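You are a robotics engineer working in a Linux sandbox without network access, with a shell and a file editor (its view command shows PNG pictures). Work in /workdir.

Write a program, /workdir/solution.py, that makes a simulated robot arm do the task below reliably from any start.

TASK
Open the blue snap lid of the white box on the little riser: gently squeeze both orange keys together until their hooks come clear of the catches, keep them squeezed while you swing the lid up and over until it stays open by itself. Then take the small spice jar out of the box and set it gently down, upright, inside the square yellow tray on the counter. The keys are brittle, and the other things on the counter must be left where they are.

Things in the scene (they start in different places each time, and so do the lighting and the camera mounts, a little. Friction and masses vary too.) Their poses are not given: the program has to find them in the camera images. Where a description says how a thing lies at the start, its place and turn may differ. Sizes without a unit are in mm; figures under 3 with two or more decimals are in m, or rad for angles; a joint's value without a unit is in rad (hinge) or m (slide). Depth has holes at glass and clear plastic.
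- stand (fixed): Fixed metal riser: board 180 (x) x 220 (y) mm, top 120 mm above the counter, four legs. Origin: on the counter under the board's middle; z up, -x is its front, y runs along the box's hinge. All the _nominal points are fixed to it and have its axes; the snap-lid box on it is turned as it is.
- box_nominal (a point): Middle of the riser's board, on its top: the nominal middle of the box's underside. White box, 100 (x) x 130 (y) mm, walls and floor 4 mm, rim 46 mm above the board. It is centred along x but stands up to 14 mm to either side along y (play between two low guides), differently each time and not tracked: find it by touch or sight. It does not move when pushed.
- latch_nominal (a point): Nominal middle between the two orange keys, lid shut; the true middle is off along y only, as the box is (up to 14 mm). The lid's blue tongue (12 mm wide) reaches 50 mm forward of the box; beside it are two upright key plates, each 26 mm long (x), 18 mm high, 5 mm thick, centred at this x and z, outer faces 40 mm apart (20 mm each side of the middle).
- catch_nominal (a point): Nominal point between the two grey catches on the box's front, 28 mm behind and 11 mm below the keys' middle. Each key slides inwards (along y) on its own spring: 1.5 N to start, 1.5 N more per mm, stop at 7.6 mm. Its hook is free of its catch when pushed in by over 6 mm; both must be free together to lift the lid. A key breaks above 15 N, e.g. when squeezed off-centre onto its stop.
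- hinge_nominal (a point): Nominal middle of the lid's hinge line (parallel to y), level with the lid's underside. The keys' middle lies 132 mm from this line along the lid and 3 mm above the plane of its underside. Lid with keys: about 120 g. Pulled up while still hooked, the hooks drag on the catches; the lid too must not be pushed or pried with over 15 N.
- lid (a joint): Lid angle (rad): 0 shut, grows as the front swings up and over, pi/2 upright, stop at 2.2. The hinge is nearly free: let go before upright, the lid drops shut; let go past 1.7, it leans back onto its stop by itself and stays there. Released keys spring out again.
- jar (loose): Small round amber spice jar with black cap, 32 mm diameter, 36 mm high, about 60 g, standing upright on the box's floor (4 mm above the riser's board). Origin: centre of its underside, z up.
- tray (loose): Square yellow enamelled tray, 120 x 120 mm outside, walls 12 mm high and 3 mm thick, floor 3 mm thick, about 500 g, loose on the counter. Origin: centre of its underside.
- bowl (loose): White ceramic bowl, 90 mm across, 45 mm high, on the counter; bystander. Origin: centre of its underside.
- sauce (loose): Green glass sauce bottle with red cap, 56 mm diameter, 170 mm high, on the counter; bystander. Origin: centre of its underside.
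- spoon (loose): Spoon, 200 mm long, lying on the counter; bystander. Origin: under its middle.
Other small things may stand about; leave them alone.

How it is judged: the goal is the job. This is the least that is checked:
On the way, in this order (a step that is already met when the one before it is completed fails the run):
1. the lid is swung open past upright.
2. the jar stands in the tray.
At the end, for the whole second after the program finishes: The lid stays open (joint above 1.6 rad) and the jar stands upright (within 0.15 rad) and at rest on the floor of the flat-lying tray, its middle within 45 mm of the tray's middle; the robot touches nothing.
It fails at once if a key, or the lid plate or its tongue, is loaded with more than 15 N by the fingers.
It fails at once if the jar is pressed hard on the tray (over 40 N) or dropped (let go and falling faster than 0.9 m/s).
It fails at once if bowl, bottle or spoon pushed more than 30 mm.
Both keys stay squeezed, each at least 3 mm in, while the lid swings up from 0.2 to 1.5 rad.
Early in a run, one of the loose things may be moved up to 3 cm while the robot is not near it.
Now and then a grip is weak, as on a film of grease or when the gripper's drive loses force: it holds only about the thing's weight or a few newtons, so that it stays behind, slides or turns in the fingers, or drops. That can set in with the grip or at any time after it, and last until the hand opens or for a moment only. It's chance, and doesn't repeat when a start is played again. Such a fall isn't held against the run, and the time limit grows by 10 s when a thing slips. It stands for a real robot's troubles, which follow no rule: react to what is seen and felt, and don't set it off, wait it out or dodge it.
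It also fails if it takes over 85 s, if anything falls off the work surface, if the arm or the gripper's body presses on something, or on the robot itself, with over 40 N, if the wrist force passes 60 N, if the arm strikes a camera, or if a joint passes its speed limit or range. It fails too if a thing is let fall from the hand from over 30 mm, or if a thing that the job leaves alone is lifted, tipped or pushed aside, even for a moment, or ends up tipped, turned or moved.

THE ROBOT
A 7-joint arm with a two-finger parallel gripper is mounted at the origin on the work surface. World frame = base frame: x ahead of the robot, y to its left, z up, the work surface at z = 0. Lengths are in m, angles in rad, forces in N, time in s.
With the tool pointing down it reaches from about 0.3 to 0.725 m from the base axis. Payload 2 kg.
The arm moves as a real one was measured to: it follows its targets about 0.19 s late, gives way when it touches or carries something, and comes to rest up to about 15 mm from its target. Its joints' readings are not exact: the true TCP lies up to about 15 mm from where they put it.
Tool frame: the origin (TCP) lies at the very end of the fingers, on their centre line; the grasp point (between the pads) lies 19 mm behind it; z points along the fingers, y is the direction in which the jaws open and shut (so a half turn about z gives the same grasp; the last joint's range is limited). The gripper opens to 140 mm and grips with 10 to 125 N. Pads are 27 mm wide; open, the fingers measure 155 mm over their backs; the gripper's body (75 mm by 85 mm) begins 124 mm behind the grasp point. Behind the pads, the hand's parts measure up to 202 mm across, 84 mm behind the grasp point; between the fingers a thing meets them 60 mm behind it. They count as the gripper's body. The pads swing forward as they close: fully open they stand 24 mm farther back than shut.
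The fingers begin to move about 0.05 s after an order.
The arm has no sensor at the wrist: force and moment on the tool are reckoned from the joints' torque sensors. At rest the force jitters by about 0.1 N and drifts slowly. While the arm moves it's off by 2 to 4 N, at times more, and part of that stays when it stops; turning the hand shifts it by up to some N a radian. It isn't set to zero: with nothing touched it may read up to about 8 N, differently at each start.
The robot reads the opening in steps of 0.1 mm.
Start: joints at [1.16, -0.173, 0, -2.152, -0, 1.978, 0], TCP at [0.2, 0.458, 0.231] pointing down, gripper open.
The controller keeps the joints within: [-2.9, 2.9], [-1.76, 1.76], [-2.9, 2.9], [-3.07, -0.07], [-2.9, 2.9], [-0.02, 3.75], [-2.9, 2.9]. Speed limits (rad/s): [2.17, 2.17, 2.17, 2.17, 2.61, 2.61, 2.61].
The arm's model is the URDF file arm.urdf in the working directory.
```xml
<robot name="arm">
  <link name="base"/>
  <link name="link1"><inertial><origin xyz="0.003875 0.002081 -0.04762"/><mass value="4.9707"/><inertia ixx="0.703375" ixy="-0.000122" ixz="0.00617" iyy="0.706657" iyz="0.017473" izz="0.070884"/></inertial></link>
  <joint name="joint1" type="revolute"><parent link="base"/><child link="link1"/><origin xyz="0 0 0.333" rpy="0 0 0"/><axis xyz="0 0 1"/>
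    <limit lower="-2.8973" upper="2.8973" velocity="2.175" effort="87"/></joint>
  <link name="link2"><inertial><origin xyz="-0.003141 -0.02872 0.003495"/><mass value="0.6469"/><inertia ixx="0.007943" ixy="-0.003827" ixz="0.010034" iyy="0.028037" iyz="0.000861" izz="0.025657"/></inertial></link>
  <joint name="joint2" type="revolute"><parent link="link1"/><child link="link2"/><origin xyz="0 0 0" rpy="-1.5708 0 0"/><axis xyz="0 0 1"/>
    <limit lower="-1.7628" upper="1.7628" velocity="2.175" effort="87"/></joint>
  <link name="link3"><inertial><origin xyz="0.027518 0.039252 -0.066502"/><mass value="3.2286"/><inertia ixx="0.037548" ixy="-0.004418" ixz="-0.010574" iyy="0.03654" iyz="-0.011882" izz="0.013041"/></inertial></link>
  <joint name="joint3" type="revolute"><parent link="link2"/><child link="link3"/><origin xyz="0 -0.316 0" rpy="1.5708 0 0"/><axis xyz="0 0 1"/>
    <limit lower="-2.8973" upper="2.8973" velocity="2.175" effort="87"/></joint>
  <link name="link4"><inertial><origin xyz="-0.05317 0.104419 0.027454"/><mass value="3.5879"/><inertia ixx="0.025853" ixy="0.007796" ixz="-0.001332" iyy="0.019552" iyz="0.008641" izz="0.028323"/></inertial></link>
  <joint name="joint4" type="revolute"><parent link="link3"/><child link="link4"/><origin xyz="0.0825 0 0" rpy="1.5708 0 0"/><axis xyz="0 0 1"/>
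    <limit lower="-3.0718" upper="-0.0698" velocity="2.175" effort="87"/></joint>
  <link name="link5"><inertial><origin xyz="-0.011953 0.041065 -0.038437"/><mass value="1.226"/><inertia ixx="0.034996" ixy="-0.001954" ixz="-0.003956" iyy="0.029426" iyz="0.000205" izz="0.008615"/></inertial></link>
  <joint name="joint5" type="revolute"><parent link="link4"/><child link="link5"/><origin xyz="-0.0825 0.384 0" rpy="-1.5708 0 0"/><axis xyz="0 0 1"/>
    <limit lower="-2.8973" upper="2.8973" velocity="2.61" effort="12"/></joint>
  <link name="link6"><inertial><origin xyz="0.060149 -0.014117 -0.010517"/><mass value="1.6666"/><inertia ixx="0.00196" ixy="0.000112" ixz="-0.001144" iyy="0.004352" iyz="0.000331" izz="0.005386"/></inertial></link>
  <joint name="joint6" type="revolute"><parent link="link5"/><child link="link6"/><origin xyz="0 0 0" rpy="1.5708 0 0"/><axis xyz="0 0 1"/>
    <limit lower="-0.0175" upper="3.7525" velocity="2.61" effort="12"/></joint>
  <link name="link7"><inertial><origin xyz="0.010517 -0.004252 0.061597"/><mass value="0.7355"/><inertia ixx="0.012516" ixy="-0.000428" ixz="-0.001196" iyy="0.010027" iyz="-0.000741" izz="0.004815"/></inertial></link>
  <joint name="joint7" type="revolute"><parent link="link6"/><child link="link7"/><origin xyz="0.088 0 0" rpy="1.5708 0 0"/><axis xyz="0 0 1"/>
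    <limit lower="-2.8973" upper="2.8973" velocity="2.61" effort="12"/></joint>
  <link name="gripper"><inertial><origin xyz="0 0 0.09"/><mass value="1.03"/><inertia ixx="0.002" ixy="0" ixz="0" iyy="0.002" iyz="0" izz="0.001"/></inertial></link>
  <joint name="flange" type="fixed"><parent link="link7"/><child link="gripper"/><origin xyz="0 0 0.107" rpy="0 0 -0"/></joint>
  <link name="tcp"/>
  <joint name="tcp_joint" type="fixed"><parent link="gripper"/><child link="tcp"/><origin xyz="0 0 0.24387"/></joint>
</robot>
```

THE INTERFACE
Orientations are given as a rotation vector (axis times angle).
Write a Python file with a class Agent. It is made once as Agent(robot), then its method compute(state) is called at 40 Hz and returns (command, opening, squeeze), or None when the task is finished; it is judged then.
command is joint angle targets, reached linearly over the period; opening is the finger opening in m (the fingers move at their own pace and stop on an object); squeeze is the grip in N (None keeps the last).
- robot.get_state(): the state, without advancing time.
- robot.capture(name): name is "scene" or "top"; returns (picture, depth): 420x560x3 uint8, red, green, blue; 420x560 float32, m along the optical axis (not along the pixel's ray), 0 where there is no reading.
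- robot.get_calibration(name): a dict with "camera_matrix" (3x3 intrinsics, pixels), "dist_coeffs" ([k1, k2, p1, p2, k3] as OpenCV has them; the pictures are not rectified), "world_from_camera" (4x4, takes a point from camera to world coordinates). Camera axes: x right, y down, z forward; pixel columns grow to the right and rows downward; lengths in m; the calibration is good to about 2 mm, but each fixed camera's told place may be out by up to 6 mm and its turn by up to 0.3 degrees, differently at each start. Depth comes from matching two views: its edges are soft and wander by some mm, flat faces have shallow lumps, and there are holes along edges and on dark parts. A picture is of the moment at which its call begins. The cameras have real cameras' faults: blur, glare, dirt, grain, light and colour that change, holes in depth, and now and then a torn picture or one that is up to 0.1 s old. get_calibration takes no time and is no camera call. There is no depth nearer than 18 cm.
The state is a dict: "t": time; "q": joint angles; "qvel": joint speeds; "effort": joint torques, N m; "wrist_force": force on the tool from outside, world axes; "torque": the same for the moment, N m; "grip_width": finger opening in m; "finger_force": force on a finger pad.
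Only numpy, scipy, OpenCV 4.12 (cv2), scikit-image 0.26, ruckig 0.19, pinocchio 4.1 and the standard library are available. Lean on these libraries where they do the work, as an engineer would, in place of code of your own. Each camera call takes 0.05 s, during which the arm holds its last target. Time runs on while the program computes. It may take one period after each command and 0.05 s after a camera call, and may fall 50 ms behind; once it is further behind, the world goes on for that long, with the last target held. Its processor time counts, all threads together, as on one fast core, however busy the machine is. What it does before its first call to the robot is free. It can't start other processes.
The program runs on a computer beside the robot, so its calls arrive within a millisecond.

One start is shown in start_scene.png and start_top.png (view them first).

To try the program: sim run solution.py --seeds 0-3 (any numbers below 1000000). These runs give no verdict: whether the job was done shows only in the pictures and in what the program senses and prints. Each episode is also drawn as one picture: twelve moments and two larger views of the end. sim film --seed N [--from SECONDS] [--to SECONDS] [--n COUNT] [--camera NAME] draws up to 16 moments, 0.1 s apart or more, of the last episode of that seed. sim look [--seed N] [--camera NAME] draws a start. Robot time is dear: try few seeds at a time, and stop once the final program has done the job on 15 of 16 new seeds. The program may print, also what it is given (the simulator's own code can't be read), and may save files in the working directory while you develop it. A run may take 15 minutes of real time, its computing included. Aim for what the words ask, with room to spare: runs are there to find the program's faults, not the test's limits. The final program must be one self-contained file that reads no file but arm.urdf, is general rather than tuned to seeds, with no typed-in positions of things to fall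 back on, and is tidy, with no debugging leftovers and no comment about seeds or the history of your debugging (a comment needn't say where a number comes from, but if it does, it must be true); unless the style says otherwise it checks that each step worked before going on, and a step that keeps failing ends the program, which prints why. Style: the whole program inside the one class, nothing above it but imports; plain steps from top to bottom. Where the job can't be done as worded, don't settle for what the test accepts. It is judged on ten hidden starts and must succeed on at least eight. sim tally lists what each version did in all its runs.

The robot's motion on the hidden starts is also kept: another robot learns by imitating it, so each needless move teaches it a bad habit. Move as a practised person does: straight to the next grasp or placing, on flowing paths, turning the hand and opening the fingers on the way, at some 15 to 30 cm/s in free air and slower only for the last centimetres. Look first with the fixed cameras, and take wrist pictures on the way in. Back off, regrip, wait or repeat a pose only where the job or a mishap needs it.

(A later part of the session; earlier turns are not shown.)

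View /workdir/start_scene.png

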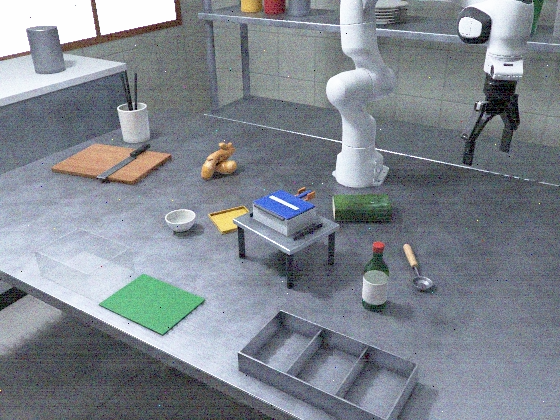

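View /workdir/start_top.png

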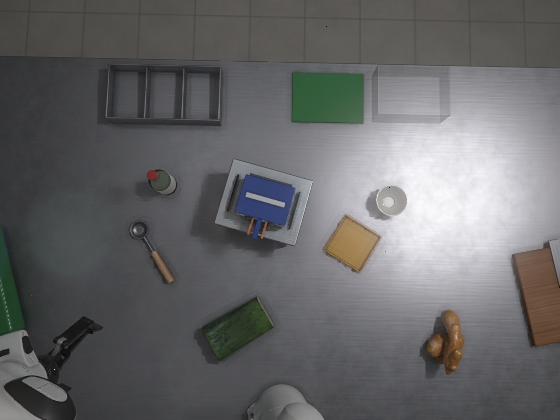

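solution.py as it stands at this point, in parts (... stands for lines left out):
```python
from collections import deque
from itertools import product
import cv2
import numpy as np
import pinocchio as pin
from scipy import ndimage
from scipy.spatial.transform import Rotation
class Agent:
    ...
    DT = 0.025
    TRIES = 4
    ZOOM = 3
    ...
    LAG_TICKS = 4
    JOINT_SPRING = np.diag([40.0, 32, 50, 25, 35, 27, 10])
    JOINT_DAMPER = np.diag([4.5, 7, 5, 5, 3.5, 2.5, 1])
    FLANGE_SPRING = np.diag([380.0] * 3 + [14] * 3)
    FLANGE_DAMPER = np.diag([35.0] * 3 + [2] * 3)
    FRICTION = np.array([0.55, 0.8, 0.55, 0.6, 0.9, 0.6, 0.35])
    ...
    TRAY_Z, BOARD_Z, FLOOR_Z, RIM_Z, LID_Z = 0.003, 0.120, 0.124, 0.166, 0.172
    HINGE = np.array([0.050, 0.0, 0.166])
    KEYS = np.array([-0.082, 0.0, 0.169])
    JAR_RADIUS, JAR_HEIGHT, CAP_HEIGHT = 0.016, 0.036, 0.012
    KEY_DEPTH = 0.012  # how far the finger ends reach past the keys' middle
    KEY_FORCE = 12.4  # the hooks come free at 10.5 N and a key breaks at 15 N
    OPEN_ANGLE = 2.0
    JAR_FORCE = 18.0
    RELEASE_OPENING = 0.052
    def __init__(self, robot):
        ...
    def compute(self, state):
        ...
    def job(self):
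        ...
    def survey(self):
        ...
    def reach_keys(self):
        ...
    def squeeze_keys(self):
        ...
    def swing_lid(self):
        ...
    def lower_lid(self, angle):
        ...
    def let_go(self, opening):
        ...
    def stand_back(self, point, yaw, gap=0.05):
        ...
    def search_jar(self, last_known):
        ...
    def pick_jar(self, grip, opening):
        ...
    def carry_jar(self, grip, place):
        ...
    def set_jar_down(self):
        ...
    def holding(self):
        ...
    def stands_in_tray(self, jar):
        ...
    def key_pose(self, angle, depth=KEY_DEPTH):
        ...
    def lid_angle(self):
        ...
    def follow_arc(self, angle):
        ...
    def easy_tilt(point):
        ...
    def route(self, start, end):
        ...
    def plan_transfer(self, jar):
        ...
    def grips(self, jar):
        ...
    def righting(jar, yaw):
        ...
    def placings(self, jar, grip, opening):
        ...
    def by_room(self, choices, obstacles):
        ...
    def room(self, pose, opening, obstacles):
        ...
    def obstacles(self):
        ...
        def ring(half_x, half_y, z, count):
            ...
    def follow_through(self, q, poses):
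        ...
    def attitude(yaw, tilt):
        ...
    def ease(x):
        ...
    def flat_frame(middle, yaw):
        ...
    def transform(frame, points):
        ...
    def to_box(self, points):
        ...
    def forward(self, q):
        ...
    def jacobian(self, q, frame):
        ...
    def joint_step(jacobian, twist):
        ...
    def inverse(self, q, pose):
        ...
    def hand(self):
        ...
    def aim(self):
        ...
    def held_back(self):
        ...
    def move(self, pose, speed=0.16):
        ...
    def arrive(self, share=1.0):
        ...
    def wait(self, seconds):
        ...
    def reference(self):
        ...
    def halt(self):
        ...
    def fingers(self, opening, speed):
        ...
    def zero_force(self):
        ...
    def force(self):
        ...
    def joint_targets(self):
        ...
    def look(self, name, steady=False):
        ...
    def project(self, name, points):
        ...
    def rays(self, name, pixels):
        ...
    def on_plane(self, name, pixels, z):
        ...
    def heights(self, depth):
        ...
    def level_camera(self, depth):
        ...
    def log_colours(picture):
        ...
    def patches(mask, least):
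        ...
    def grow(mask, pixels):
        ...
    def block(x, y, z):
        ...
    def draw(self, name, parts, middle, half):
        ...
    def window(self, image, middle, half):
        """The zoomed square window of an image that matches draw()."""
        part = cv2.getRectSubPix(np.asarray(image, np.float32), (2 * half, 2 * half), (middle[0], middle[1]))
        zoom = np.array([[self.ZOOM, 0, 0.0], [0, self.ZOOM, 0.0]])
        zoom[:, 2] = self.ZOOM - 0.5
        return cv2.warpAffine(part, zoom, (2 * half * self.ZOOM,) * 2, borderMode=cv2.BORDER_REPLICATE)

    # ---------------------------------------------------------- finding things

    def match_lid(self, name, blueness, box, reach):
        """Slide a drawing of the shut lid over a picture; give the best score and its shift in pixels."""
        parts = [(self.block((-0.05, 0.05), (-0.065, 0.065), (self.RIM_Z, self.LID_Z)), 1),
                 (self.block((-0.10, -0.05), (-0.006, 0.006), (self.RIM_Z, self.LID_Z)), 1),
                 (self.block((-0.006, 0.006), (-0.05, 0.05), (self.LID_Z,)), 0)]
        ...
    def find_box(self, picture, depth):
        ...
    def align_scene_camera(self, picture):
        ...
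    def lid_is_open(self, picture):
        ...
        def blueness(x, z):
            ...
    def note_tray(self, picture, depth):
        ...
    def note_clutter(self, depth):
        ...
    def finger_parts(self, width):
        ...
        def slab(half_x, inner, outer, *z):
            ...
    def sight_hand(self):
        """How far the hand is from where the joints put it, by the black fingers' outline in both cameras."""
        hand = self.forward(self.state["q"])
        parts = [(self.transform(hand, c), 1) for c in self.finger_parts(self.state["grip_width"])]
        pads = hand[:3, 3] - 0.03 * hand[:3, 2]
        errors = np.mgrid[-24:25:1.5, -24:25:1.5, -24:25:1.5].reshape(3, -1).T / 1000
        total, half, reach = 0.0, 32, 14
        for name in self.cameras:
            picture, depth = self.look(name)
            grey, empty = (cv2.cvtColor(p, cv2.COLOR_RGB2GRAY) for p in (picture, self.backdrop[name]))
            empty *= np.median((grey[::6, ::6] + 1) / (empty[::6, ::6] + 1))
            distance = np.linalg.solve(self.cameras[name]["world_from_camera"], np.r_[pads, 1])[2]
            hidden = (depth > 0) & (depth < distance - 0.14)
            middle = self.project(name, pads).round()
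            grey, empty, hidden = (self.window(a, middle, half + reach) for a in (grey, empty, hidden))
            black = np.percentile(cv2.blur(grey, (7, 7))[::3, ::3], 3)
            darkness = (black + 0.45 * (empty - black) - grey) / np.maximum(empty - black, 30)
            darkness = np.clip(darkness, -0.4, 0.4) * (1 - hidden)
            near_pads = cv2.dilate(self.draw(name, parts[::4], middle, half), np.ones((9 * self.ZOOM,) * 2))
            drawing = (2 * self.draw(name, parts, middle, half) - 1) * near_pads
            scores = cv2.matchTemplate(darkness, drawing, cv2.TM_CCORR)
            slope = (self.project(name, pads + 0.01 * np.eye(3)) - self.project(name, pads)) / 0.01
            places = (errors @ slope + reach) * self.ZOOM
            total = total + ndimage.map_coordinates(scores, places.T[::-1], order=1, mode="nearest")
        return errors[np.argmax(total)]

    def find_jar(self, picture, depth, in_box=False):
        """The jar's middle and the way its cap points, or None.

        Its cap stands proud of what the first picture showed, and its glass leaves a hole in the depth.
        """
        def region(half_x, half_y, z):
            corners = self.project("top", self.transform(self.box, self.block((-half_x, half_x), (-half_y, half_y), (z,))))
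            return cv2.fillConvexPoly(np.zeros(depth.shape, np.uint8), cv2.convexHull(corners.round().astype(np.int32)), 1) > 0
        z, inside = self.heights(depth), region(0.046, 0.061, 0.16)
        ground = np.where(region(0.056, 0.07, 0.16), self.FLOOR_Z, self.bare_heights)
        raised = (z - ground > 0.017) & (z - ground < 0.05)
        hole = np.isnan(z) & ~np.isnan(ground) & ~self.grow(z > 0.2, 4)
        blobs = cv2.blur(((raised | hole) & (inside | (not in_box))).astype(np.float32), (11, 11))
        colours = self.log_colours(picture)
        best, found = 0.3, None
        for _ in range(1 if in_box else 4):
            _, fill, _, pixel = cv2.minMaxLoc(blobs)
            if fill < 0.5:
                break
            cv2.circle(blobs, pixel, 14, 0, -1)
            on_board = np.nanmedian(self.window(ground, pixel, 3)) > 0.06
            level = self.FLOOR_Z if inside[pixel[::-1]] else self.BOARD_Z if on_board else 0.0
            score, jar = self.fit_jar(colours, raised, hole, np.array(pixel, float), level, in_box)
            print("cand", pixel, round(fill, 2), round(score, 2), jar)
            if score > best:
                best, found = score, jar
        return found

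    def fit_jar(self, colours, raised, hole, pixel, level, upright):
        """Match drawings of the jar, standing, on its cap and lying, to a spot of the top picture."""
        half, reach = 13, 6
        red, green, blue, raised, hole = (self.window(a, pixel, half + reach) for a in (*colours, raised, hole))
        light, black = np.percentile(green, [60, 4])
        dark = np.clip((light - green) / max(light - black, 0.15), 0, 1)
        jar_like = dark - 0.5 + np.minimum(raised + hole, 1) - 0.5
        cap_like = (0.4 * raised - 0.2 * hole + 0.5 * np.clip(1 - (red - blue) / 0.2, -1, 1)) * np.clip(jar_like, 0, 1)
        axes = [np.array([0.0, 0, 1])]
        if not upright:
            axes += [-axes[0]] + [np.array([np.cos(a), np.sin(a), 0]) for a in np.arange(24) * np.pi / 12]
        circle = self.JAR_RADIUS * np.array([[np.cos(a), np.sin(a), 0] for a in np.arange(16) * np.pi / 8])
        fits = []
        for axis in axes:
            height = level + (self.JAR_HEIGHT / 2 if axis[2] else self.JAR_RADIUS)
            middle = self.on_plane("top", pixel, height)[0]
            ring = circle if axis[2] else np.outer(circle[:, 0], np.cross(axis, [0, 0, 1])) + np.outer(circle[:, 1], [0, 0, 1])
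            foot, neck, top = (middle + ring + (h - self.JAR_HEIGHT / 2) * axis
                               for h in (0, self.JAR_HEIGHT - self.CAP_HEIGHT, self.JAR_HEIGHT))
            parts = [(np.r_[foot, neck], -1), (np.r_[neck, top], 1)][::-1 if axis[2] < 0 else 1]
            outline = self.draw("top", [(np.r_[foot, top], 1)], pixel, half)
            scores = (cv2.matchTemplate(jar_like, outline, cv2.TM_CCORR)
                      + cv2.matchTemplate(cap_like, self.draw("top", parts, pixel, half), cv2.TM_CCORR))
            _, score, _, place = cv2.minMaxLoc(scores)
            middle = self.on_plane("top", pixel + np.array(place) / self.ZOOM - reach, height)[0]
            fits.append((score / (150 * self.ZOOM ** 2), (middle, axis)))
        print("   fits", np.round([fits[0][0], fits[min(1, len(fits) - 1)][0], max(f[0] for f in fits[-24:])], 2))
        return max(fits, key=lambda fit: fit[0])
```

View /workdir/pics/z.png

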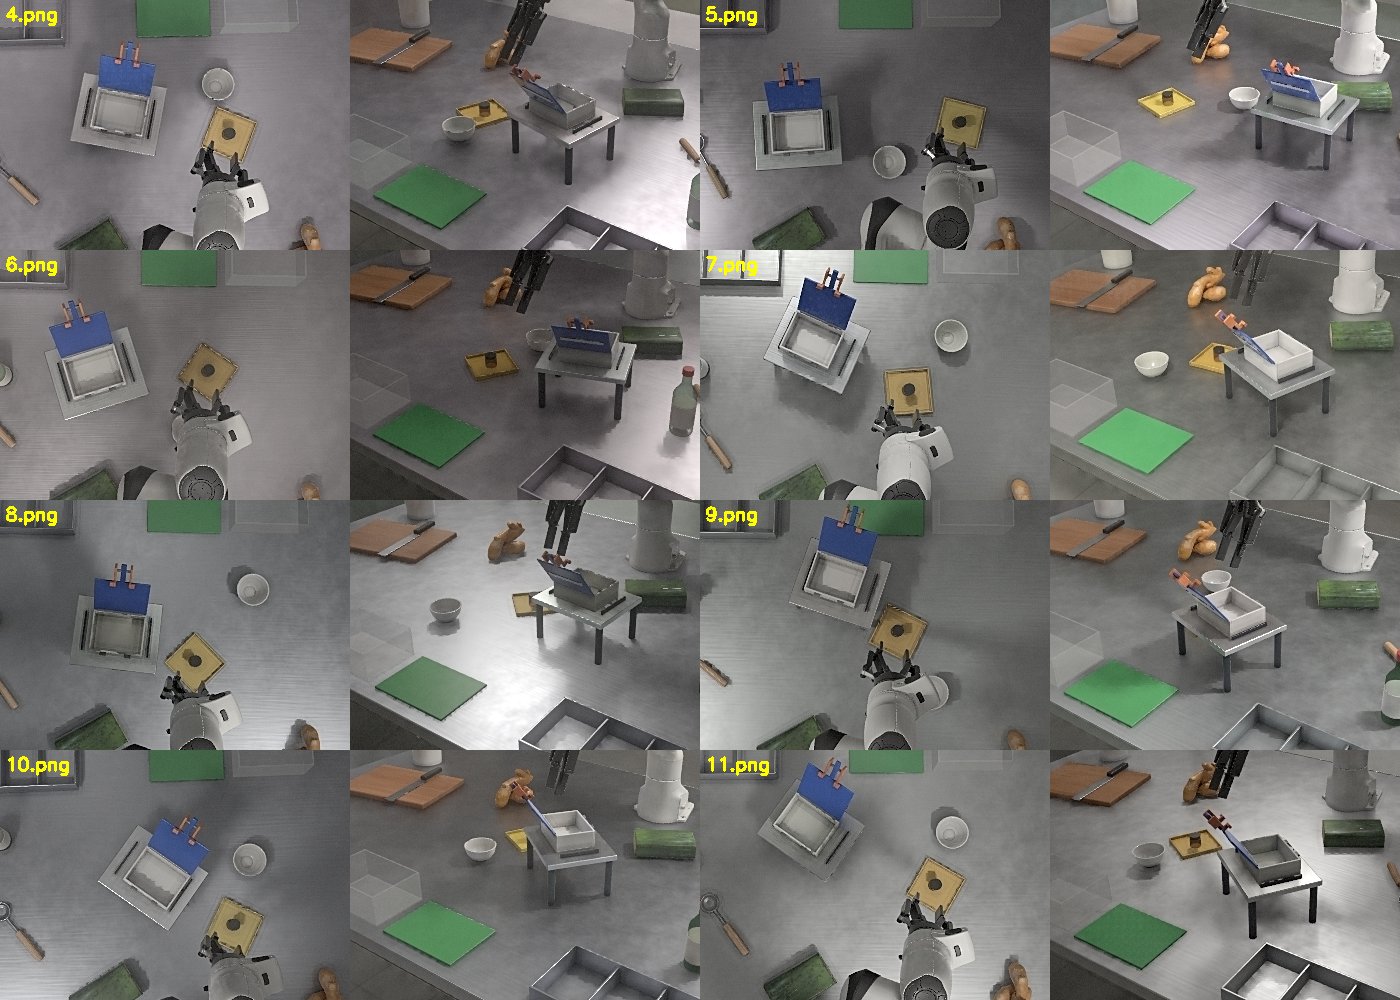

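```bash
cd /workdir; python3 - <<'E'
s=open('solution.py').read()
a=s.index("        part = cv2.getRectSubPix");b=s.index("    # ---------------------------------------------------------- finding")
s=s[:a]+'''        zoom = np.c_[self.ZOOM * np.eye(2), (half + 0.5 - np.asarray(middle)) * self.ZOOM - 0.5]
        return cv2.warpAffine(np.asarray(image, np.float32), zoom, (2 * half * self.ZOOM,) * 2,
                              borderMode=cv2.BORDER_REPLICATE)

'''+s[b:]
s=s.replace("max(light - black, 0.15), 0, 1)","max(light - black, 0.15), 0, 1).astype(np.float32)")
s=s.replace("cv2.matchTemplate(darkness, drawing, cv2.TM_CCORR)","cv2.matchTemplate(darkness.astype(np.float32), drawing, cv2.TM_CCORR)")
open('solution.py','w').write(s)
E
OMP_NUM_THREADS=1 python3 dev/rep.py; wc solution.py
```

View /workdir/pics/z.png

```text
data/r_51_6.pkl [-0.17 -0.32] [-7.5 -1.5 -7.5] [-7.5 -1.5 -7.5] [ 0.43 -0.16] 0.196
   fits [0.74 0.74 0.74]
cand (265, 234) 0.91 0.74 (array([0.48, 0.06, 0.14]), array([0., 0., 1.]))
   True jar [-26.47  -1.15 142.  ] grip [-22.47  -1.15 136.  ] 0.0 0.0 0.056 room 10.0 place [ 3.77 -1.33 15.  ] 0.0 15.0 t 0.023 0.013
   fits [0.03 0.03 0.05]
cand (407, 352) 1.0 0.05 (array([ 0.15, -0.33,  0.02]), array([0.5 , 0.87, 0.  ]))
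   fits [0.01 0.01 0.02]
cand (377, 359) 1.0 0.02 (array([ 0.14, -0.26,  0.02]), array([0.26, 0.97, 0.  ]))
   fits [0.24 0.17 0.27]
cand (394, 392) 1.0 0.27 (array([ 0.06, -0.3 ,  0.02]), array([ 0.97, -0.26,  0.  ]))
   fits [0.51 0.3  0.52]
cand (515, 416) 1.0 0.52 (array([-0.01, -0.66,  0.02]), array([-0.87, -0.5 ,  0.  ]))
   end False 0.207
data/r_51_9.pkl [ 0.3  -0.37] [-6.  0. -6.] [-6.  0. -6.] [ 0.57 -0.36] 0.207
   fits [1.31 1.31 1.31]
cand (243, 232) 0.92 1.31 (array([0.48, 0.1 , 0.14]), array([0., 0., 1.]))
   True jar [-26.95  11.78 142.  ] grip [-22.95  11.78 136.  ] 0.0 0.0 0.056 room 8.2 place [ 3.36 -2.18 15.  ] 1.1102230246251565e-16 15.0 t 0.021 0.015
   fits [0.15 0.1  0.15]
cand (0, 216) 1.0 0.15 (array([0.55, 0.82, 0.02]), array([0., 0., 1.]))
   fits [-0. -0. -0.]
cand (86, 259) 1.0 -0.0 (array([0.41, 0.55, 0.02]), array([0., 0., 1.]))
   fits [-0.   -0.   -0.02]
cand (41, 272) 1.0 -0.0 (array([0.38, 0.68, 0.02]), array([-0., -0., -1.]))
   fits [-0. -0. -0.]
cand (127, 277) 1.0 -0.0 (array([0.35, 0.44, 0.02]), array([0., 0., 1.]))
   end None 0.194
data/r_52_-2.pkl [-0.01  0.59] [-12.    1.5  -7.5] [-12.    1.5  -6. ] [ 0.39 -0.21] 0.199
   fits [0.97 0.97 0.97]
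cand (296, 224) 0.84 0.97 (array([0.51, 0.  , 0.14]), array([0., 0., 1.]))
   True jar [-21.    10.47 142.  ] grip [-19.36  10.47 136.12] 0.0 0.15 0.056 room 8.4 place [ 1.43 -0.81 15.12] 0.0 21.2 t 0.016 0.012
   fits [0.03 0.02 0.02]
cand (197, 351) 1.0 0.03 (array([0.17, 0.28, 0.02]), array([0., 0., 1.]))
   fits [-0.01 -0.01 -0.  ]
cand (143, 419) 1.0 -0.0 (array([-0.01,  0.44,  0.02]), array([1., 0., 0.]))
   fits [-0.15 -0.15 -0.13]
cand (130, 380) 0.95 -0.13 (array([0.09, 0.47, 0.02]), array([-0.87,  0.5 ,  0.  ]))
   fits [0.91 0.47 0.6 ]
cand (377, 264) 0.93 0.91 (array([ 0.4 , -0.22,  0.02]), array([0., 0., 1.]))
   end True 0.192
data/r_55_10.pkl [ 0.4  -0.62] [-7.5  0.  -9. ] [-7.5  0.  -9. ] [ 0.55 -0.2 ] 0.188
   fits [1.07 1.07 1.07]
cand (248, 218) 0.88 1.07 (array([0.54, 0.09, 0.14]), array([0., 0., 1.]))
   True jar [-16.6   -8.87 142.  ] grip [-14.95  -8.87 136.12] 0.0 0.15 0.056 room 11.1 place [ 1.55 -0.54 15.12] 0.0 17.0 t 0.016 0.011
   fits [-0.21 -0.21 -0.1 ]
cand (94, 98) 0.98 -0.1 (array([0.88, 0.55, 0.02]), array([ 0.71, -0.71,  0.  ]))
   fits [0.86 0.43 0.63]
cand (353, 212) 0.94 0.86 (array([ 0.57, -0.2 ,  0.02]), array([0., 0., 1.]))
   fits [0.21 0.1  0.13]
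cand (256, 418) 0.91 0.21 (array([0.02, 0.06, 0.02]), array([0., 0., 1.]))
   fits [0.16 0.05 0.08]
cand (257, 404) 0.87 0.16 (array([0.04, 0.06, 0.02]), array([0., 0., 1.]))
   end True 0.184
data/r_58_4.pkl [ 0.5  -0.07] [-10.5   1.5  -7.5] [-12.    1.5  -7.5] [ 0.51 -0.25] 0.206
   fits [1.03 1.03 1.03]
cand (267, 209) 0.92 1.03 (array([0.56, 0.04, 0.14]), array([0., 0., 1.]))
   True jar [-13.8    1.14 142.  ] grip [-12.16   1.14 136.12] 0.0 0.15 0.056 room 15.5 place [ 1.47 -0.73 15.12] 0.0 21.1 t 0.015 0.011
   fits [-0.21 -0.21 -0.09]
cand (120, 60) 0.92 -0.09 (array([1.04, 0.47, 0.02]), array([ 0.5 , -0.87,  0.  ]))
   fits [0.59 0.6  0.63]
cand (176, 0) 0.88 0.63 (array([1.24, 0.29, 0.02]), array([0.5 , 0.87, 0.  ]))
   fits [0.89 0.46 0.63]
cand (373, 224) 0.88 0.89 (array([ 0.53, -0.26,  0.02]), array([0., 0., 1.]))
   fits [-0.89 -0.9  -0.73]
cand (559, 419) 0.78 -0.73 (array([-0.01, -0.75,  0.02]), array([-0.87,  0.5 ,  0.  ]))
   end True 0.207
data/r_58_5.pkl [ 0.37 -0.26] [-6.  -1.5 -4.5] [-6.  -1.5 -6. ] [ 0.64 -0.32] 0.241
   fits [1.2 1.2 1.2]
cand (263, 201) 0.98 1.2 (array([0.57, 0.06, 0.14]), array([0., 0., 1.]))
   True jar [-18.27   8.86 142.  ] grip [-16.63   8.86 136.12] 0.0 0.15 0.056 room 11.1 place [ 1.46 -0.76 15.12] 5.551115123125783e-17 16.3 t 0.017 0.013
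   fits [0.15 0.07 0.19]
cand (67, 293) 1.0 0.19 (array([0.32, 0.6 , 0.02]), array([0.26, 0.97, 0.  ]))
   fits [-0.01 -0.03 -0.05]
cand (318, 318) 1.0 -0.01 (array([ 0.25, -0.09,  0.02]), array([0., 0., 1.]))
   fits [0.01 0.   0.02]
cand (113, 322) 1.0 0.02 (array([0.24, 0.47, 0.02]), array([0.97, 0.26, 0.  ]))
   fits [0.22 0.12 0.22]
cand (326, 348) 1.0 0.22 (array([ 0.17, -0.12,  0.02]), array([-1.,  0.,  0.]))
   end None 0.191
data/r_62_9.pkl [ 0.07 -0.07] [ -7.5  -3.  -10.5] [-7.5 -1.5 -9. ] [ 0.52 -0.17] 0.245
   fits [1.27 1.27 1.27]
cand (259, 188) 0.96 1.27 (array([0.61, 0.09, 0.14]), array([0., 0., 1.]))
   True jar [-14.02  -2.45 142.  ] grip [-12.38  -2.45 136.12] 0.0 0.15 0.056 room 15.3 place [ 1.56 -0.53 15.12] 0.0 16.0 t 0.019 0.013
   fits [0.21 0.13 0.22]
cand (559, 173) 1.0 0.22 (array([ 0.7 , -0.77,  0.02]), array([-0., -1.,  0.]))
   fits [0.9  0.44 0.66]
cand (353, 230) 0.93 0.9 (array([ 0.52, -0.17,  0.02]), array([0., 0., 1.]))
   fits [-0.09 -0.14 -0.2 ]
cand (252, 419) 0.82 -0.09 (array([-0.01,  0.09,  0.02]), array([0., 0., 1.]))
   fits [-0.06 -0.12 -0.19]
cand (253, 405) 0.78 -0.06 (array([0.02, 0.09, 0.02]), array([0., 0., 1.]))
   end True 0.228
data/r_63_10.pkl [-0.06 -0.61] [-13.5  -4.5  -7.5] [-13.5  -4.5  -7.5] [ 0.49 -0.28] 0.232
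   fits [1.16 1.16 1.16]
cand (252, 170) 0.91 1.16 (array([0.63, 0.1 , 0.14]), array([0., 0., 1.]))
   True jar [-10.71   1.55 142.  ] grip [ -9.07   1.55 136.12] 0.0 0.15 0.056 room 18.5 place [ 1.46 -0.76 15.12] 5.551115123125783e-17 21.0 t 0.019 0.011
   fits [0.01 0.   0.01]
cand (437, 195) 1.0 0.01 (array([ 0.57, -0.43,  0.02]), array([0.5 , 0.87, 0.  ]))
   fits [0.05 0.02 0.06]
cand (448, 204) 1.0 0.06 (array([ 0.54, -0.46,  0.02]), array([-0., -1.,  0.]))
   fits [-0.   -0.   -0.03]
cand (327, 224) 1.0 -0.0 (array([ 0.49, -0.1 ,  0.02]), array([0., 0., 1.]))
   fits [-0. -0.  0.]
cand (308, 236) 1.0 0.0 (array([ 0.45, -0.03,  0.02]), array([-0.5 ,  0.87,  0.  ]))
   end None 0.2
data/r_63_13.pkl [-0.58 -0.51] [-4.5 -1.5 -7.5] [-4.5 -1.5 -7.5] [ 0.63 -0.25] 0.234
   fits [1.07 1.07 1.07]
cand (244, 181) 0.96 1.07 (array([0.61, 0.13, 0.14]), array([0., 0., 1.]))
   True jar [-21.92   3.18 142.  ] grip [-21.92   3.18 136.  ] 0.0 0.0 0.056 room 10.6 place [ 0.  0. 15.] 0.0 16.7 t 0.017 0.013
   fits [0.27 0.17 0.27]
cand (0, 173) 1.0 0.27 (array([0.67, 0.86, 0.02]), array([0., 0., 1.]))
   fits [0.52 0.33 0.46]
cand (291, 333) 1.0 0.52 (array([0.23, 0.02, 0.02]), array([0., 0., 1.]))
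   fits [0.13 0.1  0.19]
cand (290, 347) 1.0 0.19 (array([0.19, 0.02, 0.02]), array([1., 0., 0.]))
   fits [0.5  0.3  0.48]
cand (301, 382) 1.0 0.5 (array([ 0.09, -0.01,  0.02]), array([0., 0., 1.]))
   end False 0.204
data/r_63_19.pkl [-0.2  -0.13] [-12.    7.5  -9. ] [-12.    7.5  -9. ] [ 0.46 -0.23] 0.202
   fits [1.38 1.38 1.38]
cand (217, 180) 0.98 1.38 (array([0.62, 0.17, 0.14]), array([0., 0., 1.]))
   True jar [-16.95 -11.49 142.  ] grip [-15.31 -11.49 136.12] 0.0 0.15 0.048 room 12.4 place [ 1.47 -0.73 15.12] 0.0 16.8 t 0.018 0.015
   fits [0.35 0.21 0.34]
cand (171, 80) 1.0 0.35 (array([0.93, 0.32, 0.02]), array([0., 0., 1.]))
   fits [-0.07 -0.07 -0.13]
cand (156, 376) 1.0 -0.07 (array([0.11, 0.33, 0.02]), array([0., 0., 1.]))
   fits [0. 0. 0.]
cand (186, 387) 1.0 0.0 (array([0.07, 0.25, 0.02]), array([0., 0., 1.]))
   fits [0. 0. 0.]
cand (180, 401) 1.0 0.0 (array([0.06, 0.25, 0.02]), array([ 0.97, -0.26,  0.  ]))
   end False 0.193
data/r_64_0.pkl [-0.14 -0.19] [ -6.   -3.  -10.5] [ -6.   -3.  -10.5] [ 0.4  -0.14] 0.203
   fits [1.06 1.06 1.06]
cand (288, 171) 0.96 1.06 (array([ 0.63, -0.01,  0.14]), array([0., 0., 1.]))
   True jar [-14.06  -9.37 142.  ] grip [-12.41  -9.37 136.12] 0.0 0.15 0.056 room 10.6 place [ 1.55 -0.54 15.12] 5.551115123125783e-17 14.5 t 0.016 0.014
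   fits [-0.02 -0.02 -0.01]
cand (99, 90) 1.0 -0.01 (array([0.87, 0.54, 0.02]), array([-0.87, -0.5 ,  0.  ]))
   fits [0.34 0.24 0.35]
cand (189, 146) 1.0 0.35 (array([0.71, 0.26, 0.02]), array([-0.71, -0.71,  0.  ]))
   fits [0.14 0.09 0.23]
cand (176, 152) 1.0 0.23 (array([0.68, 0.3 , 0.02]), array([-0.71, -0.71,  0.  ]))
   fits [-0.01 -0.02 -0.01]
cand (102, 104) 0.99 -0.01 (array([0.86, 0.53, 0.02]), array([-0.87, -0.5 ,  0.  ]))
   end False 0.204
data/r_66_2.pkl [ 0.58 -0.53] [-3.   3.  -7.5] [-3.   3.  -7.5] [ 0.52 -0.16] 0.197
   fits [1.3 1.3 1.3]
cand (281, 182) 0.98 1.3 (array([0.64, 0.03, 0.14]), array([0., 0., 1.]))
   True jar [-26.4  -1.8 142. ] grip [-22.4  -1.8 136. ] 0.0 0.0 0.056 room 10.1 place [ 3.86 -1.06 15.  ] -5.551115123125783e-17 13.0 t 0.021 0.014
   fits [0. 0. 0.]
cand (292, 167) 1.0 0.0 (array([ 0.66, -0.  ,  0.14]), array([0., 0., 1.]))
   fits [ 0.  0. -0.]
cand (140, 252) 1.0 0.0 (array([0.45, 0.43, 0.02]), array([0., 0., 1.]))
   fits [-0. -0. -0.]
cand (122, 286) 1.0 -0.0 (array([0.34, 0.46, 0.02]), array([0., 0., 1.]))
   fits [-0. -0. -0.]
cand (92, 301) 1.0 -0.0 (array([0.31, 0.53, 0.02]), array([0., 0., 1.]))
   end None 0.215
  804  4720 41436 solution.py
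```

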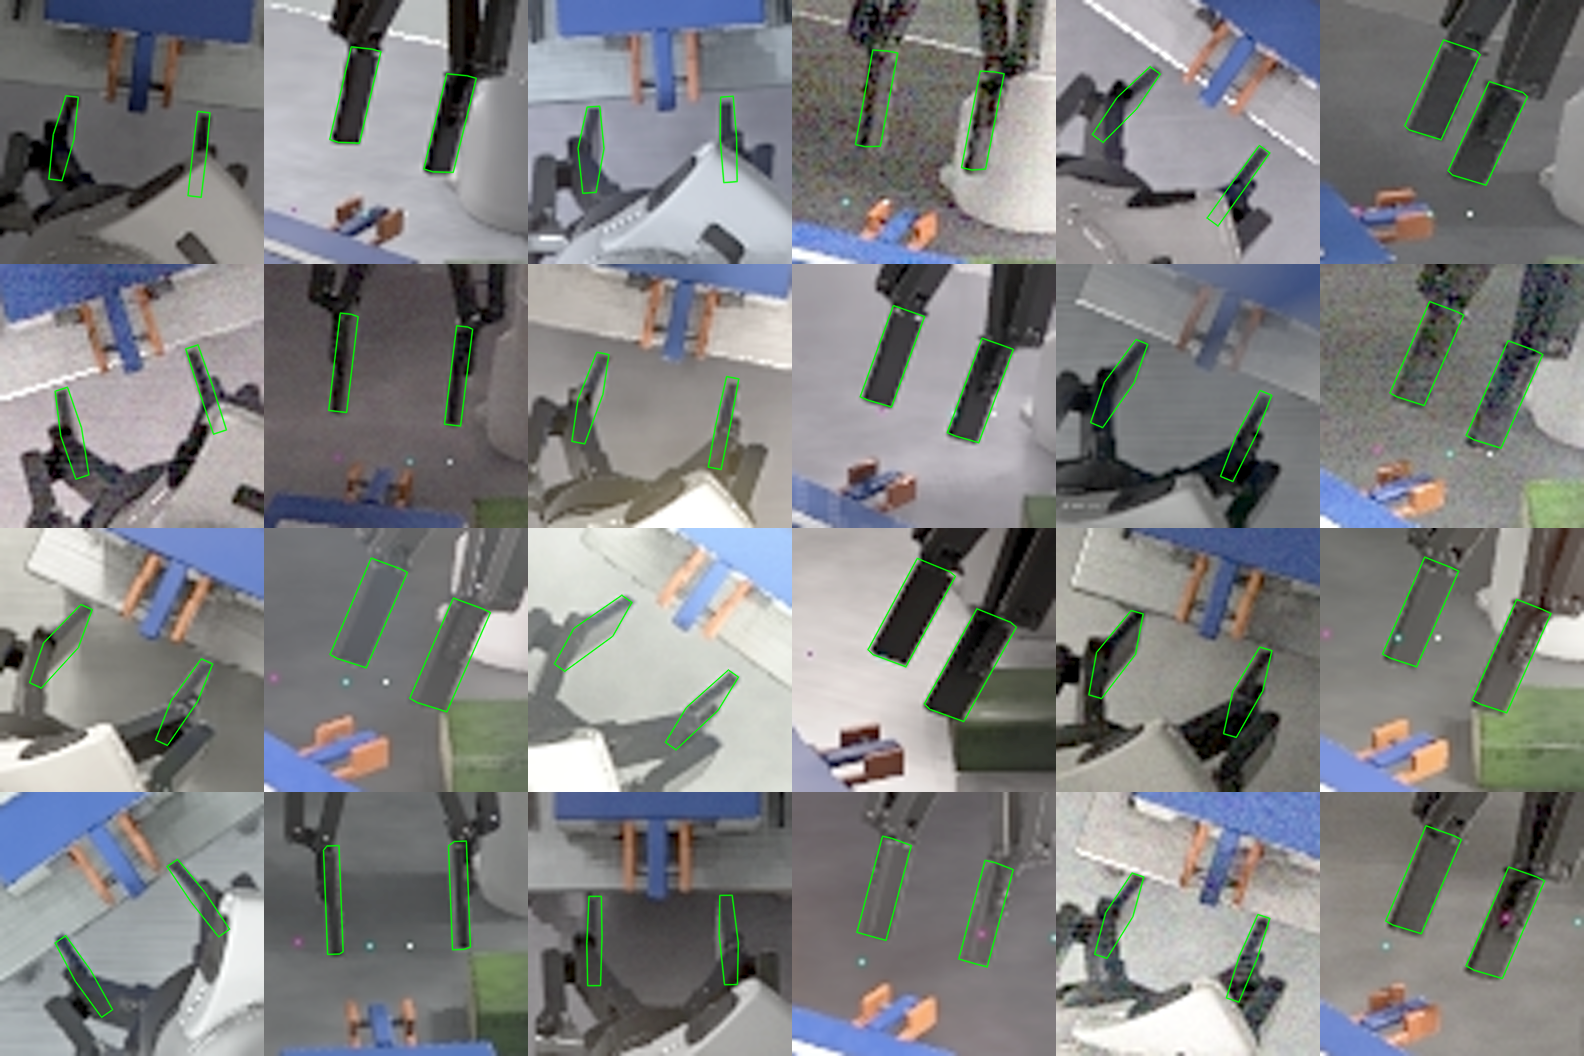

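```bash
cd /workdir; python3 - <<'E'
s=open('solution.py').read()
a=s.index("        hole = np.isnan(z) & ~np.isnan(ground)");b=s.index("    def fit_jar")
s=s[:a]+'''        tall = self.grow((z > 0.2) | (z - ground > 0.07), 4)
        hole = np.isnan(z) & ~np.isnan(ground) & ~tall
        colours = self.log_colours(picture)

        def spots(image):
            return cv2.blur(np.float32(image), (11, 11)) - cv2.blur(np.float32(image), (27, 27))
        promise = spots(raised | hole) + 0.5 * spots(raised) + np.clip(-spots(colours[1]), -0.4, 0.4)
        promise[tall | (in_box & ~inside)] = 0
        best, found = 0.5, None
        for _ in range(1 if in_box else 5):
            _, peak, _, pixel = cv2.minMaxLoc(promise)
            if peak < 0.4 or best > 0.8:
                break
            cv2.circle(promise, pixel, 14, 0, -1)
            if not 0.25 < np.hypot(*self.on_plane("top", pixel, 0.02)[0, :2]) < 0.85:
                continue
            on_board = np.mean(self.window(ground > 0.1, pixel, 3)) > 0.5
            level = self.FLOOR_Z if inside[pixel[::-1]] else self.BOARD_Z if on_board else 0.0
            score, jar = self.fit_jar(colours, raised, hole, np.array(pixel, float), level, in_box)
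            print("cand", pixel, round(peak, 2), round(score, 2), np.round(jar, 3).tolist())
            if score > best:
                best, found = score, jar
        return found

'''+s[b:]
open('solution.py','w').write(s)
E
OMP_NUM_THREADS=1 python3 dev/rep.py | grep -v -E "fits|True jar"
cat > dev/mishap.py <<'E'

_Dbg = Agent
class Agent(_Dbg):
    _first = True
    def _kind(s): return KINDS[min(KINDS, key=lambda k: np.hypot(k[0] - s.box[0, 3] * 100, k[1] - s.box[1, 3] * 100))]
    def carry_jar(s, grip, place):
        if not s._first:
            print('regrip', np.round(grip, 3), np.round(place, 3))
            return (yield from _Dbg.carry_jar(s, grip, place))
        s._first = False
        k = s._kind(); print('MISHAP', k)
        if k[0] == 'topple':
            place = place + [k[1], k[2], 0.003, k[3], k[4]]
            return (yield from _Dbg.carry_jar(s, grip, place))
        g = _Dbg.carry_jar(s, grip, place); n = 0
        while True:
            try: next(g)
            except StopIteration as e: return e.value
            n += 1
            if n == int(k[1] * 40): s.opening = 0.036; s.fingers(0.036, 0.1)
            if n == int(k[1] * 40) + 8: s.fingers(0.015, 0.06)
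            yield
E
cat > dev/gom.sh <<'E'
cd /workdir; (cat solution.py dev/tail.py; echo "KINDS = $2"; cat dev/mishap.py) > dev/dbgm.py; sim run dev/dbgm.py --seeds $1 | grep -v -E "follow_arc w|let_go|^ +[0-9.]+ (swing_lid|reach_keys|squeeze_keys) "
E
bash dev/gom.sh 2,5,7,11 "{(63,13):('topple',0,0,0,0.95),(51,9):('topple',0.0,0.13,1.3,0.95),(62,9):('drop',0.15),(63,10):('drop',1.3)}"
```

```text
data/r_51_6.pkl [-0.17 -0.32] [-7.5 -1.5 -7.5] [-7.5 -1.5 -7.5] [ 0.43 -0.16] 0.216
cand (265, 234) 1.08 0.74 [[0.482, 0.058, 0.142], [0.0, 0.0, 1.0]]
cand (341, 252) 1.4 0.61 [[0.447, -0.156, 0.018], [0.0, 0.0, 1.0]]
cand (248, 201) 0.76 0.37 [[0.573, 0.1, 0.138], [0.0, 0.0, 1.0]]
cand (270, 203) 0.73 0.26 [[0.567, 0.043, 0.138], [0.0, 0.0, 1.0]]
cand (288, 206) 0.7 0.19 [[0.57, 0.015, 0.136], [-0.707, 0.707, 0.0]]
   end True 0.22
data/r_51_9.pkl [ 0.3  -0.37] [-6.  0. -6.] [-6.  0. -6.] [ 0.57 -0.36] 0.212
cand (243, 232) 1.33 1.31 [[0.48, 0.103, 0.142], [0.0, 0.0, 1.0]]
cand (403, 213) 1.38 0.88 [[0.54, -0.344, 0.018], [0.0, 0.0, 1.0]]
   end True 0.061
data/r_52_-2.pkl [-0.01  0.59] [-12.    1.5  -7.5] [-12.    1.5  -6. ] [ 0.39 -0.21] 0.21
cand (296, 224) 1.29 0.97 [[0.51, 0.004, 0.142], [0.0, 0.0, 1.0]]
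cand (378, 264) 1.46 0.91 [[0.401, -0.222, 0.018], [0.0, 0.0, 1.0]]
   end True 0.054
data/r_55_10.pkl [ 0.4  -0.62] [-7.5  0.  -9. ] [-7.5  0.  -9. ] [ 0.55 -0.2 ] 0.203
cand (248, 217) 1.31 1.07 [[0.536, 0.086, 0.142], [0.0, 0.0, 1.0]]
cand (353, 211) 1.46 0.87 [[0.576, -0.198, 0.018], [0.0, 0.0, 1.0]]
   end True 0.053
data/r_58_4.pkl [ 0.5  -0.07] [-10.5   1.5  -7.5] [-12.    1.5  -7.5] [ 0.51 -0.25] 0.214
cand (267, 208) 1.37 1.03 [[0.563, 0.04, 0.142], [0.0, 0.0, 1.0]]
cand (374, 224) 1.42 0.9 [[0.526, -0.259, 0.018], [0.0, 0.0, 1.0]]
   end True 0.053
data/r_58_5.pkl [ 0.37 -0.26] [-6.  -1.5 -4.5] [-6.  -1.5 -6. ] [ 0.64 -0.32] 0.197
cand (263, 200) 1.12 1.21 [[0.566, 0.06, 0.142], [0.0, 0.0, 1.0]]
cand (401, 182) 0.94 0.55 [[0.645, -0.329, 0.018], [-0.0, -0.0, -1.0]]
cand (278, 176) 0.73 0.58 [[0.643, 0.007, 0.136], [-0.866, 0.5, 0.0]]
cand (21, 388) 0.68 -0.17 [[0.095, 0.649, 0.136], [-0.866, -0.5, 0.0]]
cand (146, 320) 0.67 -0.09 [[0.251, 0.377, 0.016], [-0.707, -0.707, 0.0]]
   end False 0.213
data/r_62_9.pkl [ 0.07 -0.07] [ -7.5  -3.  -10.5] [-7.5 -1.5 -9. ] [ 0.52 -0.17] 0.22
cand (259, 187) 1.41 1.26 [[0.605, 0.089, 0.142], [0.0, 0.0, 1.0]]
cand (354, 230) 1.46 0.9 [[0.516, -0.172, 0.018], [0.0, 0.0, 1.0]]
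   end True 0.058
data/r_63_10.pkl [-0.06 -0.61] [-13.5  -4.5  -7.5] [-13.5  -4.5  -7.5] [ 0.49 -0.28] 0.243
cand (252, 169) 1.39 1.16 [[0.626, 0.104, 0.142], [0.0, 0.0, 1.0]]
cand (379, 224) 1.3 0.96 [[0.491, -0.249, 0.018], [0.0, 0.0, 1.0]]
   end True 0.063
data/r_63_13.pkl [-0.58 -0.51] [-4.5 -1.5 -7.5] [-4.5 -1.5 -7.5] [ 0.63 -0.25] 0.217
cand (243, 180) 1.19 1.07 [[0.614, 0.134, 0.142], [0.0, 0.0, 1.0]]
cand (358, 221) 0.76 0.38 [[0.525, -0.171, 0.018], [0.0, 0.0, 1.0]]
cand (273, 154) 0.75 0.34 [[0.685, 0.061, 0.138], [0.0, 0.0, 1.0]]
cand (67, 243) 0.73 -0.08 [[0.462, 0.644, 0.016], [-1.0, 0.0, 0.0]]
cand (233, 144) 0.72 0.29 [[0.712, 0.156, 0.138], [0.0, 0.0, 1.0]]
   end None 0.215
data/r_63_19.pkl [-0.2  -0.13] [-12.    7.5  -9. ] [-12.    7.5  -9. ] [ 0.46 -0.23] 0.23
cand (217, 180) 1.38 1.38 [[0.618, 0.166, 0.142], [0.0, 0.0, 1.0]]
cand (366, 240) 1.45 0.85 [[0.484, -0.235, 0.018], [0.0, 0.0, 1.0]]
   end True 0.058
data/r_64_0.pkl [-0.14 -0.19] [ -6.   -3.  -10.5] [ -6.   -3.  -10.5] [ 0.4  -0.14] 0.219
cand (288, 170) 1.43 1.05 [[0.625, -0.009, 0.142], [0.0, 0.0, 1.0]]
cand (333, 253) 1.23 0.58 [[0.414, -0.141, 0.018], [0.0, 0.0, 1.0]]
cand (264, 143) 0.9 0.44 [[0.704, 0.052, 0.138], [0.0, 0.0, 1.0]]
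cand (305, 143) 0.73 0.24 [[0.707, -0.049, 0.138], [0.0, 0.0, 1.0]]
   end True 0.183
data/r_66_2.pkl [ 0.58 -0.53] [-3.   3.  -7.5] [-3.   3.  -7.5] [ 0.52 -0.16] 0.237
cand (281, 180) 1.29 1.31 [[0.635, 0.03, 0.142], [0.0, 0.0, 1.0]]
cand (343, 222) 1.34 0.81 [[0.547, -0.146, 0.018], [0.0, 0.0, 1.0]]
   end True 0.06
seed 2: ran (31.21 s, 0.36 s of it while the program computed)
  peaks (forces smoothed over 0.04 s; joint_speed as a share of its limit): {'wrist_N': 44.35, 'joint_speed': 0.85}
  printed:
    9.77 stand_back w=44.1 ff=0.0
       fits [1.22 1.22 1.22]
    cand (243, 180) 1.16 1.22 [[0.613, 0.134, 0.142], [0.0, 0.0, 1.0]]
    11.12 pick_jar w=60.0 ff=0.0
    MISHAP ('topple', 0, 0, 0, 0.95)
    13.49 carry_jar/carry_jar w=30.7 ff=18.8
    16.29 set_jar_down w=30.7 ff=18.6
    17.72 search_jar/stand_back w=32.3 ff=0.0
       fits [0.15 0.53 0.44]
    cand (384, 177) 0.94 0.53 [[0.643, -0.247, 0.018], [-0.0, -0.0, -1.0]]
       fits [-0.45 -0.32 -0.24]
    cand (559, 339) 0.8 -0.24 [[0.212, -0.69, 0.016], [0.966, -0.259, 0.0]]
       fits [ 0.39 -0.03  0.31]
    cand (272, 155) 0.79 0.39 [[0.682, 0.06, 0.138], [0.0, 0.0, 1.0]]
       fits [ 0.26 -0.02  0.24]
    cand (233, 144) 0.75 0.26 [[0.712, 0.156, 0.138], [0.0, 0.0, 1.0]]
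       fits [0.42 1.14 1.11]
    cand (385, 178) 1.23 1.14 [[0.642, -0.249, 0.018], [-0.0, -0.0, -1.0]]
    19.04 search_jar w=55.9 ff=0.0
       fits [0.43 1.16 1.11]
    cand (385, 178) 1.25 1.16 [[0.642, -0.249, 0.018], [-0.0, -0.0, -1.0]]
    The jar does not stand in the tray.
    19.59 pick_jar w=55.9 ff=0.0
    regrip [ 0.648 -0.251  0.004 -0.37   0.6  ] [ 0.654 -0.229  0.015 -1.953 -0.671]
    22.67 carry_jar/carry_jar w=29.4 ff=16.3
    25.79 set_jar_down w=28.6 ff=19.8
    26.14 search_jar/stand_back w=32.1 ff=0.4
       fits [0.36 1.08 1.06]
    cand (361, 167) 1.22 1.08 [[0.67, -0.185, 0.018], [-0.0, -0.0, -1.0]]
       fits [0.38 1.1  1.08]
    cand (362, 167) 1.24 1.1 [[0.67, -0.185, 0.018], [-0.0, -0.0, -1.0]]
    28.94 search_jar w=52.0 ff=0.0
       fits [0.36 1.07 1.09]
    cand (361, 167) 1.23 1.09 [[0.672, -0.182, 0.016], [0.259, 0.966, 0.0]]
       fits [0.39 1.07 1.1 ]
    cand (361, 167) 1.22 1.1 [[0.672, -0.182, 0.016], [0.259, 0.966, 0.0]]
    The jar does not stand in the tray.
    Stopped: the jar lies where the hand cannot take it
    29.69  w=52.0 ff=0.0
    data/r_63_12.pkl hand_error [-0.0045 -0.0015 -0.0075] tray [[ 0.69262129 -0.72130142  0.          0.64977747]
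     [ 0.72130142  0.69262129  0.         -0.23930324]
     [ 0.          0.          1.          0.        ]
     [ 0.          0.          0.          1.        ]]
seed 5: ran (33.16 s, 0.16 s of it while the program computed)
  peaks (forces smoothed over 0.04 s; joint_speed as a share of its limit): {'wrist_N': 8.21, 'joint_speed': 0.78}
  printed:
    9.65 stand_back w=44.1 ff=0.0
       fits [1.25 1.25 1.25]
    cand (243, 233) 1.27 1.25 [[0.479, 0.103, 0.142], [0.0, 0.0, 1.0]]
    10.95 pick_jar w=60.0 ff=0.0
    MISHAP ('topple', 0.0, 0.13, 1.3, 0.95)
    13.18 carry_jar/carry_jar w=30.9 ff=18.7
    16.45 set_jar_down w=30.9 ff=18.6
    17.95 search_jar/stand_back w=32.3 ff=0.0
       fits [0.44 0.84 0.97]
    cand (360, 214) 1.16 0.97 [[0.537, -0.224, 0.016], [-0.707, -0.707, 0.0]]
       fits [0.52 0.81 1.1 ]
    cand (361, 215) 1.19 1.1 [[0.537, -0.224, 0.016], [-0.707, -0.707, 0.0]]
    20.25 search_jar w=55.9 ff=0.0
       fits [0.52 0.81 1.08]
    cand (361, 215) 1.2 1.08 [[0.537, -0.224, 0.016], [-0.707, -0.707, 0.0]]
    The jar does not stand in the tray.
    20.65 pick_jar w=55.9 ff=0.0
    regrip [ 0.535 -0.226  0.014  0.785  0.8  ] [ 0.538 -0.352  0.024  1.025 -0.771]
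    24.40 carry_jar/carry_jar w=30.5 ff=18.2
    27.43 set_jar_down w=30.5 ff=18.1
    28.93 search_jar/stand_back w=32.3 ff=0.0
       fits [0.91 0.38 0.7 ]
    cand (404, 216) 1.44 0.91 [[0.531, -0.349, 0.018], [0.0, 0.0, 1.0]]
    Done: the lid is open and the jar stands in the tray.
    31.75  w=55.9 ff=0.0
    data/r_51_9.pkl hand_error [-0.006  0.    -0.006] tray [[ 0.26016918 -0.96556305  0.          0.5395155 ]
     [ 0.96556305  0.26016918  0.         -0.34995996]
     [ 0.          0.          1.          0.        ]
     [ 0.          0.          0.          1.        ]]
seed 7: ran (24.98 s, 0.11 s of it while the program computed)
  peaks (forces smoothed over 0.04 s; joint_speed as a share of its limit): {'wrist_N': 3.96, 'joint_speed': 0.47}
  printed:
    9.86 stand_back w=44.1 ff=0.0
       fits [1.27 1.27 1.27]
    cand (259, 187) 1.43 1.27 [[0.605, 0.089, 0.142], [0.0, 0.0, 1.0]]
    11.21 pick_jar w=60.0 ff=0.0
    MISHAP ('drop', 0.15)
    13.46 carry_jar w=30.7 ff=18.3
    The jar has slipped out of the fingers.
    14.33 search_jar/stand_back w=38.2 ff=0.0
       fits [1.32 0.25 0.8 ]
    cand (257, 186) 1.43 1.32 [[0.607, 0.093, 0.142], [0.0, 0.0, 1.0]]
       fits [1.3  0.23 0.78]
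    cand (258, 186) 1.43 1.3 [[0.608, 0.093, 0.142], [0.0, 0.0, 1.0]]
    15.53 search_jar w=55.9 ff=0.0
       fits [1.36 0.27 0.83]
    cand (257, 186) 1.41 1.36 [[0.607, 0.092, 0.142], [0.0, 0.0, 1.0]]
    The jar does not stand in the tray.
    15.93 pick_jar w=55.9 ff=0.0
    regrip [ 0.608  0.092  0.136 -0.4    0.15 ] [ 0.512 -0.174  0.015 -0.328  0.15 ]
    18.28 carry_jar/carry_jar w=30.7 ff=18.3
    20.83 set_jar_down w=30.7 ff=18.2
    22.08 search_jar/stand_back w=32.3 ff=0.0
       fits [0.96 0.49 0.73]
    cand (353, 230) 1.5 0.96 [[0.515, -0.17, 0.018], [0.0, 0.0, 1.0]]
    Done: the lid is open and the jar stands in the tray.
    23.63  w=55.9 ff=0.0
    data/r_62_9.pkl hand_error [-0.0075 -0.003  -0.0105] tray [[ 0.99497365 -0.10013706  0.          0.51033246]
     [ 0.10013706  0.99497365  0.         -0.1736951 ]
     [ 0.          0.          1.          0.        ]
     [ 0.          0.          0.          1.        ]]
seed 11: ran (27.21 s, 0.16 s of it while the program computed)
  peaks (forces smoothed over 0.04 s; joint_speed as a share of its limit): {'wrist_N': 4.18, 'joint_speed': 0.55}
  printed:
    9.85 stand_back w=44.1 ff=0.0
       fits [1.21 1.21 1.21]
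    cand (252, 170) 1.37 1.21 [[0.625, 0.103, 0.142], [0.0, 0.0, 1.0]]
    11.18 pick_jar w=60.0 ff=0.0
    MISHAP ('drop', 1.3)
    13.40 carry_jar w=31.1 ff=12.8
    The jar has slipped out of the fingers.
    15.43 search_jar/stand_back w=38.2 ff=0.0
       fits [1.27 0.16 0.77]
    cand (382, 193) 1.44 1.27 [[0.582, -0.257, 0.018], [0.0, 0.0, 1.0]]
       fits [1.09 0.14 0.63]
    cand (382, 193) 1.32 1.09 [[0.582, -0.257, 0.018], [0.0, 0.0, 1.0]]
    16.62 search_jar w=55.9 ff=0.0
       fits [1.17 0.14 0.72]
    cand (382, 193) 1.38 1.17 [[0.582, -0.257, 0.018], [0.0, 0.0, 1.0]]
    The jar does not stand in the tray.
    17.02 pick_jar w=55.9 ff=0.0
    regrip [ 0.58  -0.257  0.012 -0.416  0.15 ] [ 0.484 -0.253  0.015 -0.482  0.15 ]
    20.65 carry_jar/carry_jar w=31.1 ff=12.7
    22.88 set_jar_down w=30.9 ff=18.6
    24.23 search_jar/stand_back w=32.3 ff=0.0
       fits [1.03 0.31 0.74]
    cand (380, 223) 1.11 1.03 [[0.494, -0.25, 0.018], [0.0, 0.0, 1.0]]
    Done: the lid is open and the jar stands in the tray.
    25.80  w=55.9 ff=0.0
    data/r_63_10.pkl hand_error [-0.0135 -0.0045 -0.006 ] tray [[ 0.49054712 -0.87141467  0.          0.48593796]
     [ 0.87141467  0.49054712  0.         -0.25405829]
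     [ 0.          0.          1.          0.        ]
     [ 0.          0.          0.          1.        ]]
seed 2 drawn, picture: /workdir/pics/film_25_2.png
seed 5 drawn, picture: /workdir/pics/film_25_5.png
seed 7 drawn, picture: /workdir/pics/film_25_7.png
seed 11 drawn, picture: /workdir/pics/film_25_11.png
4 run
```

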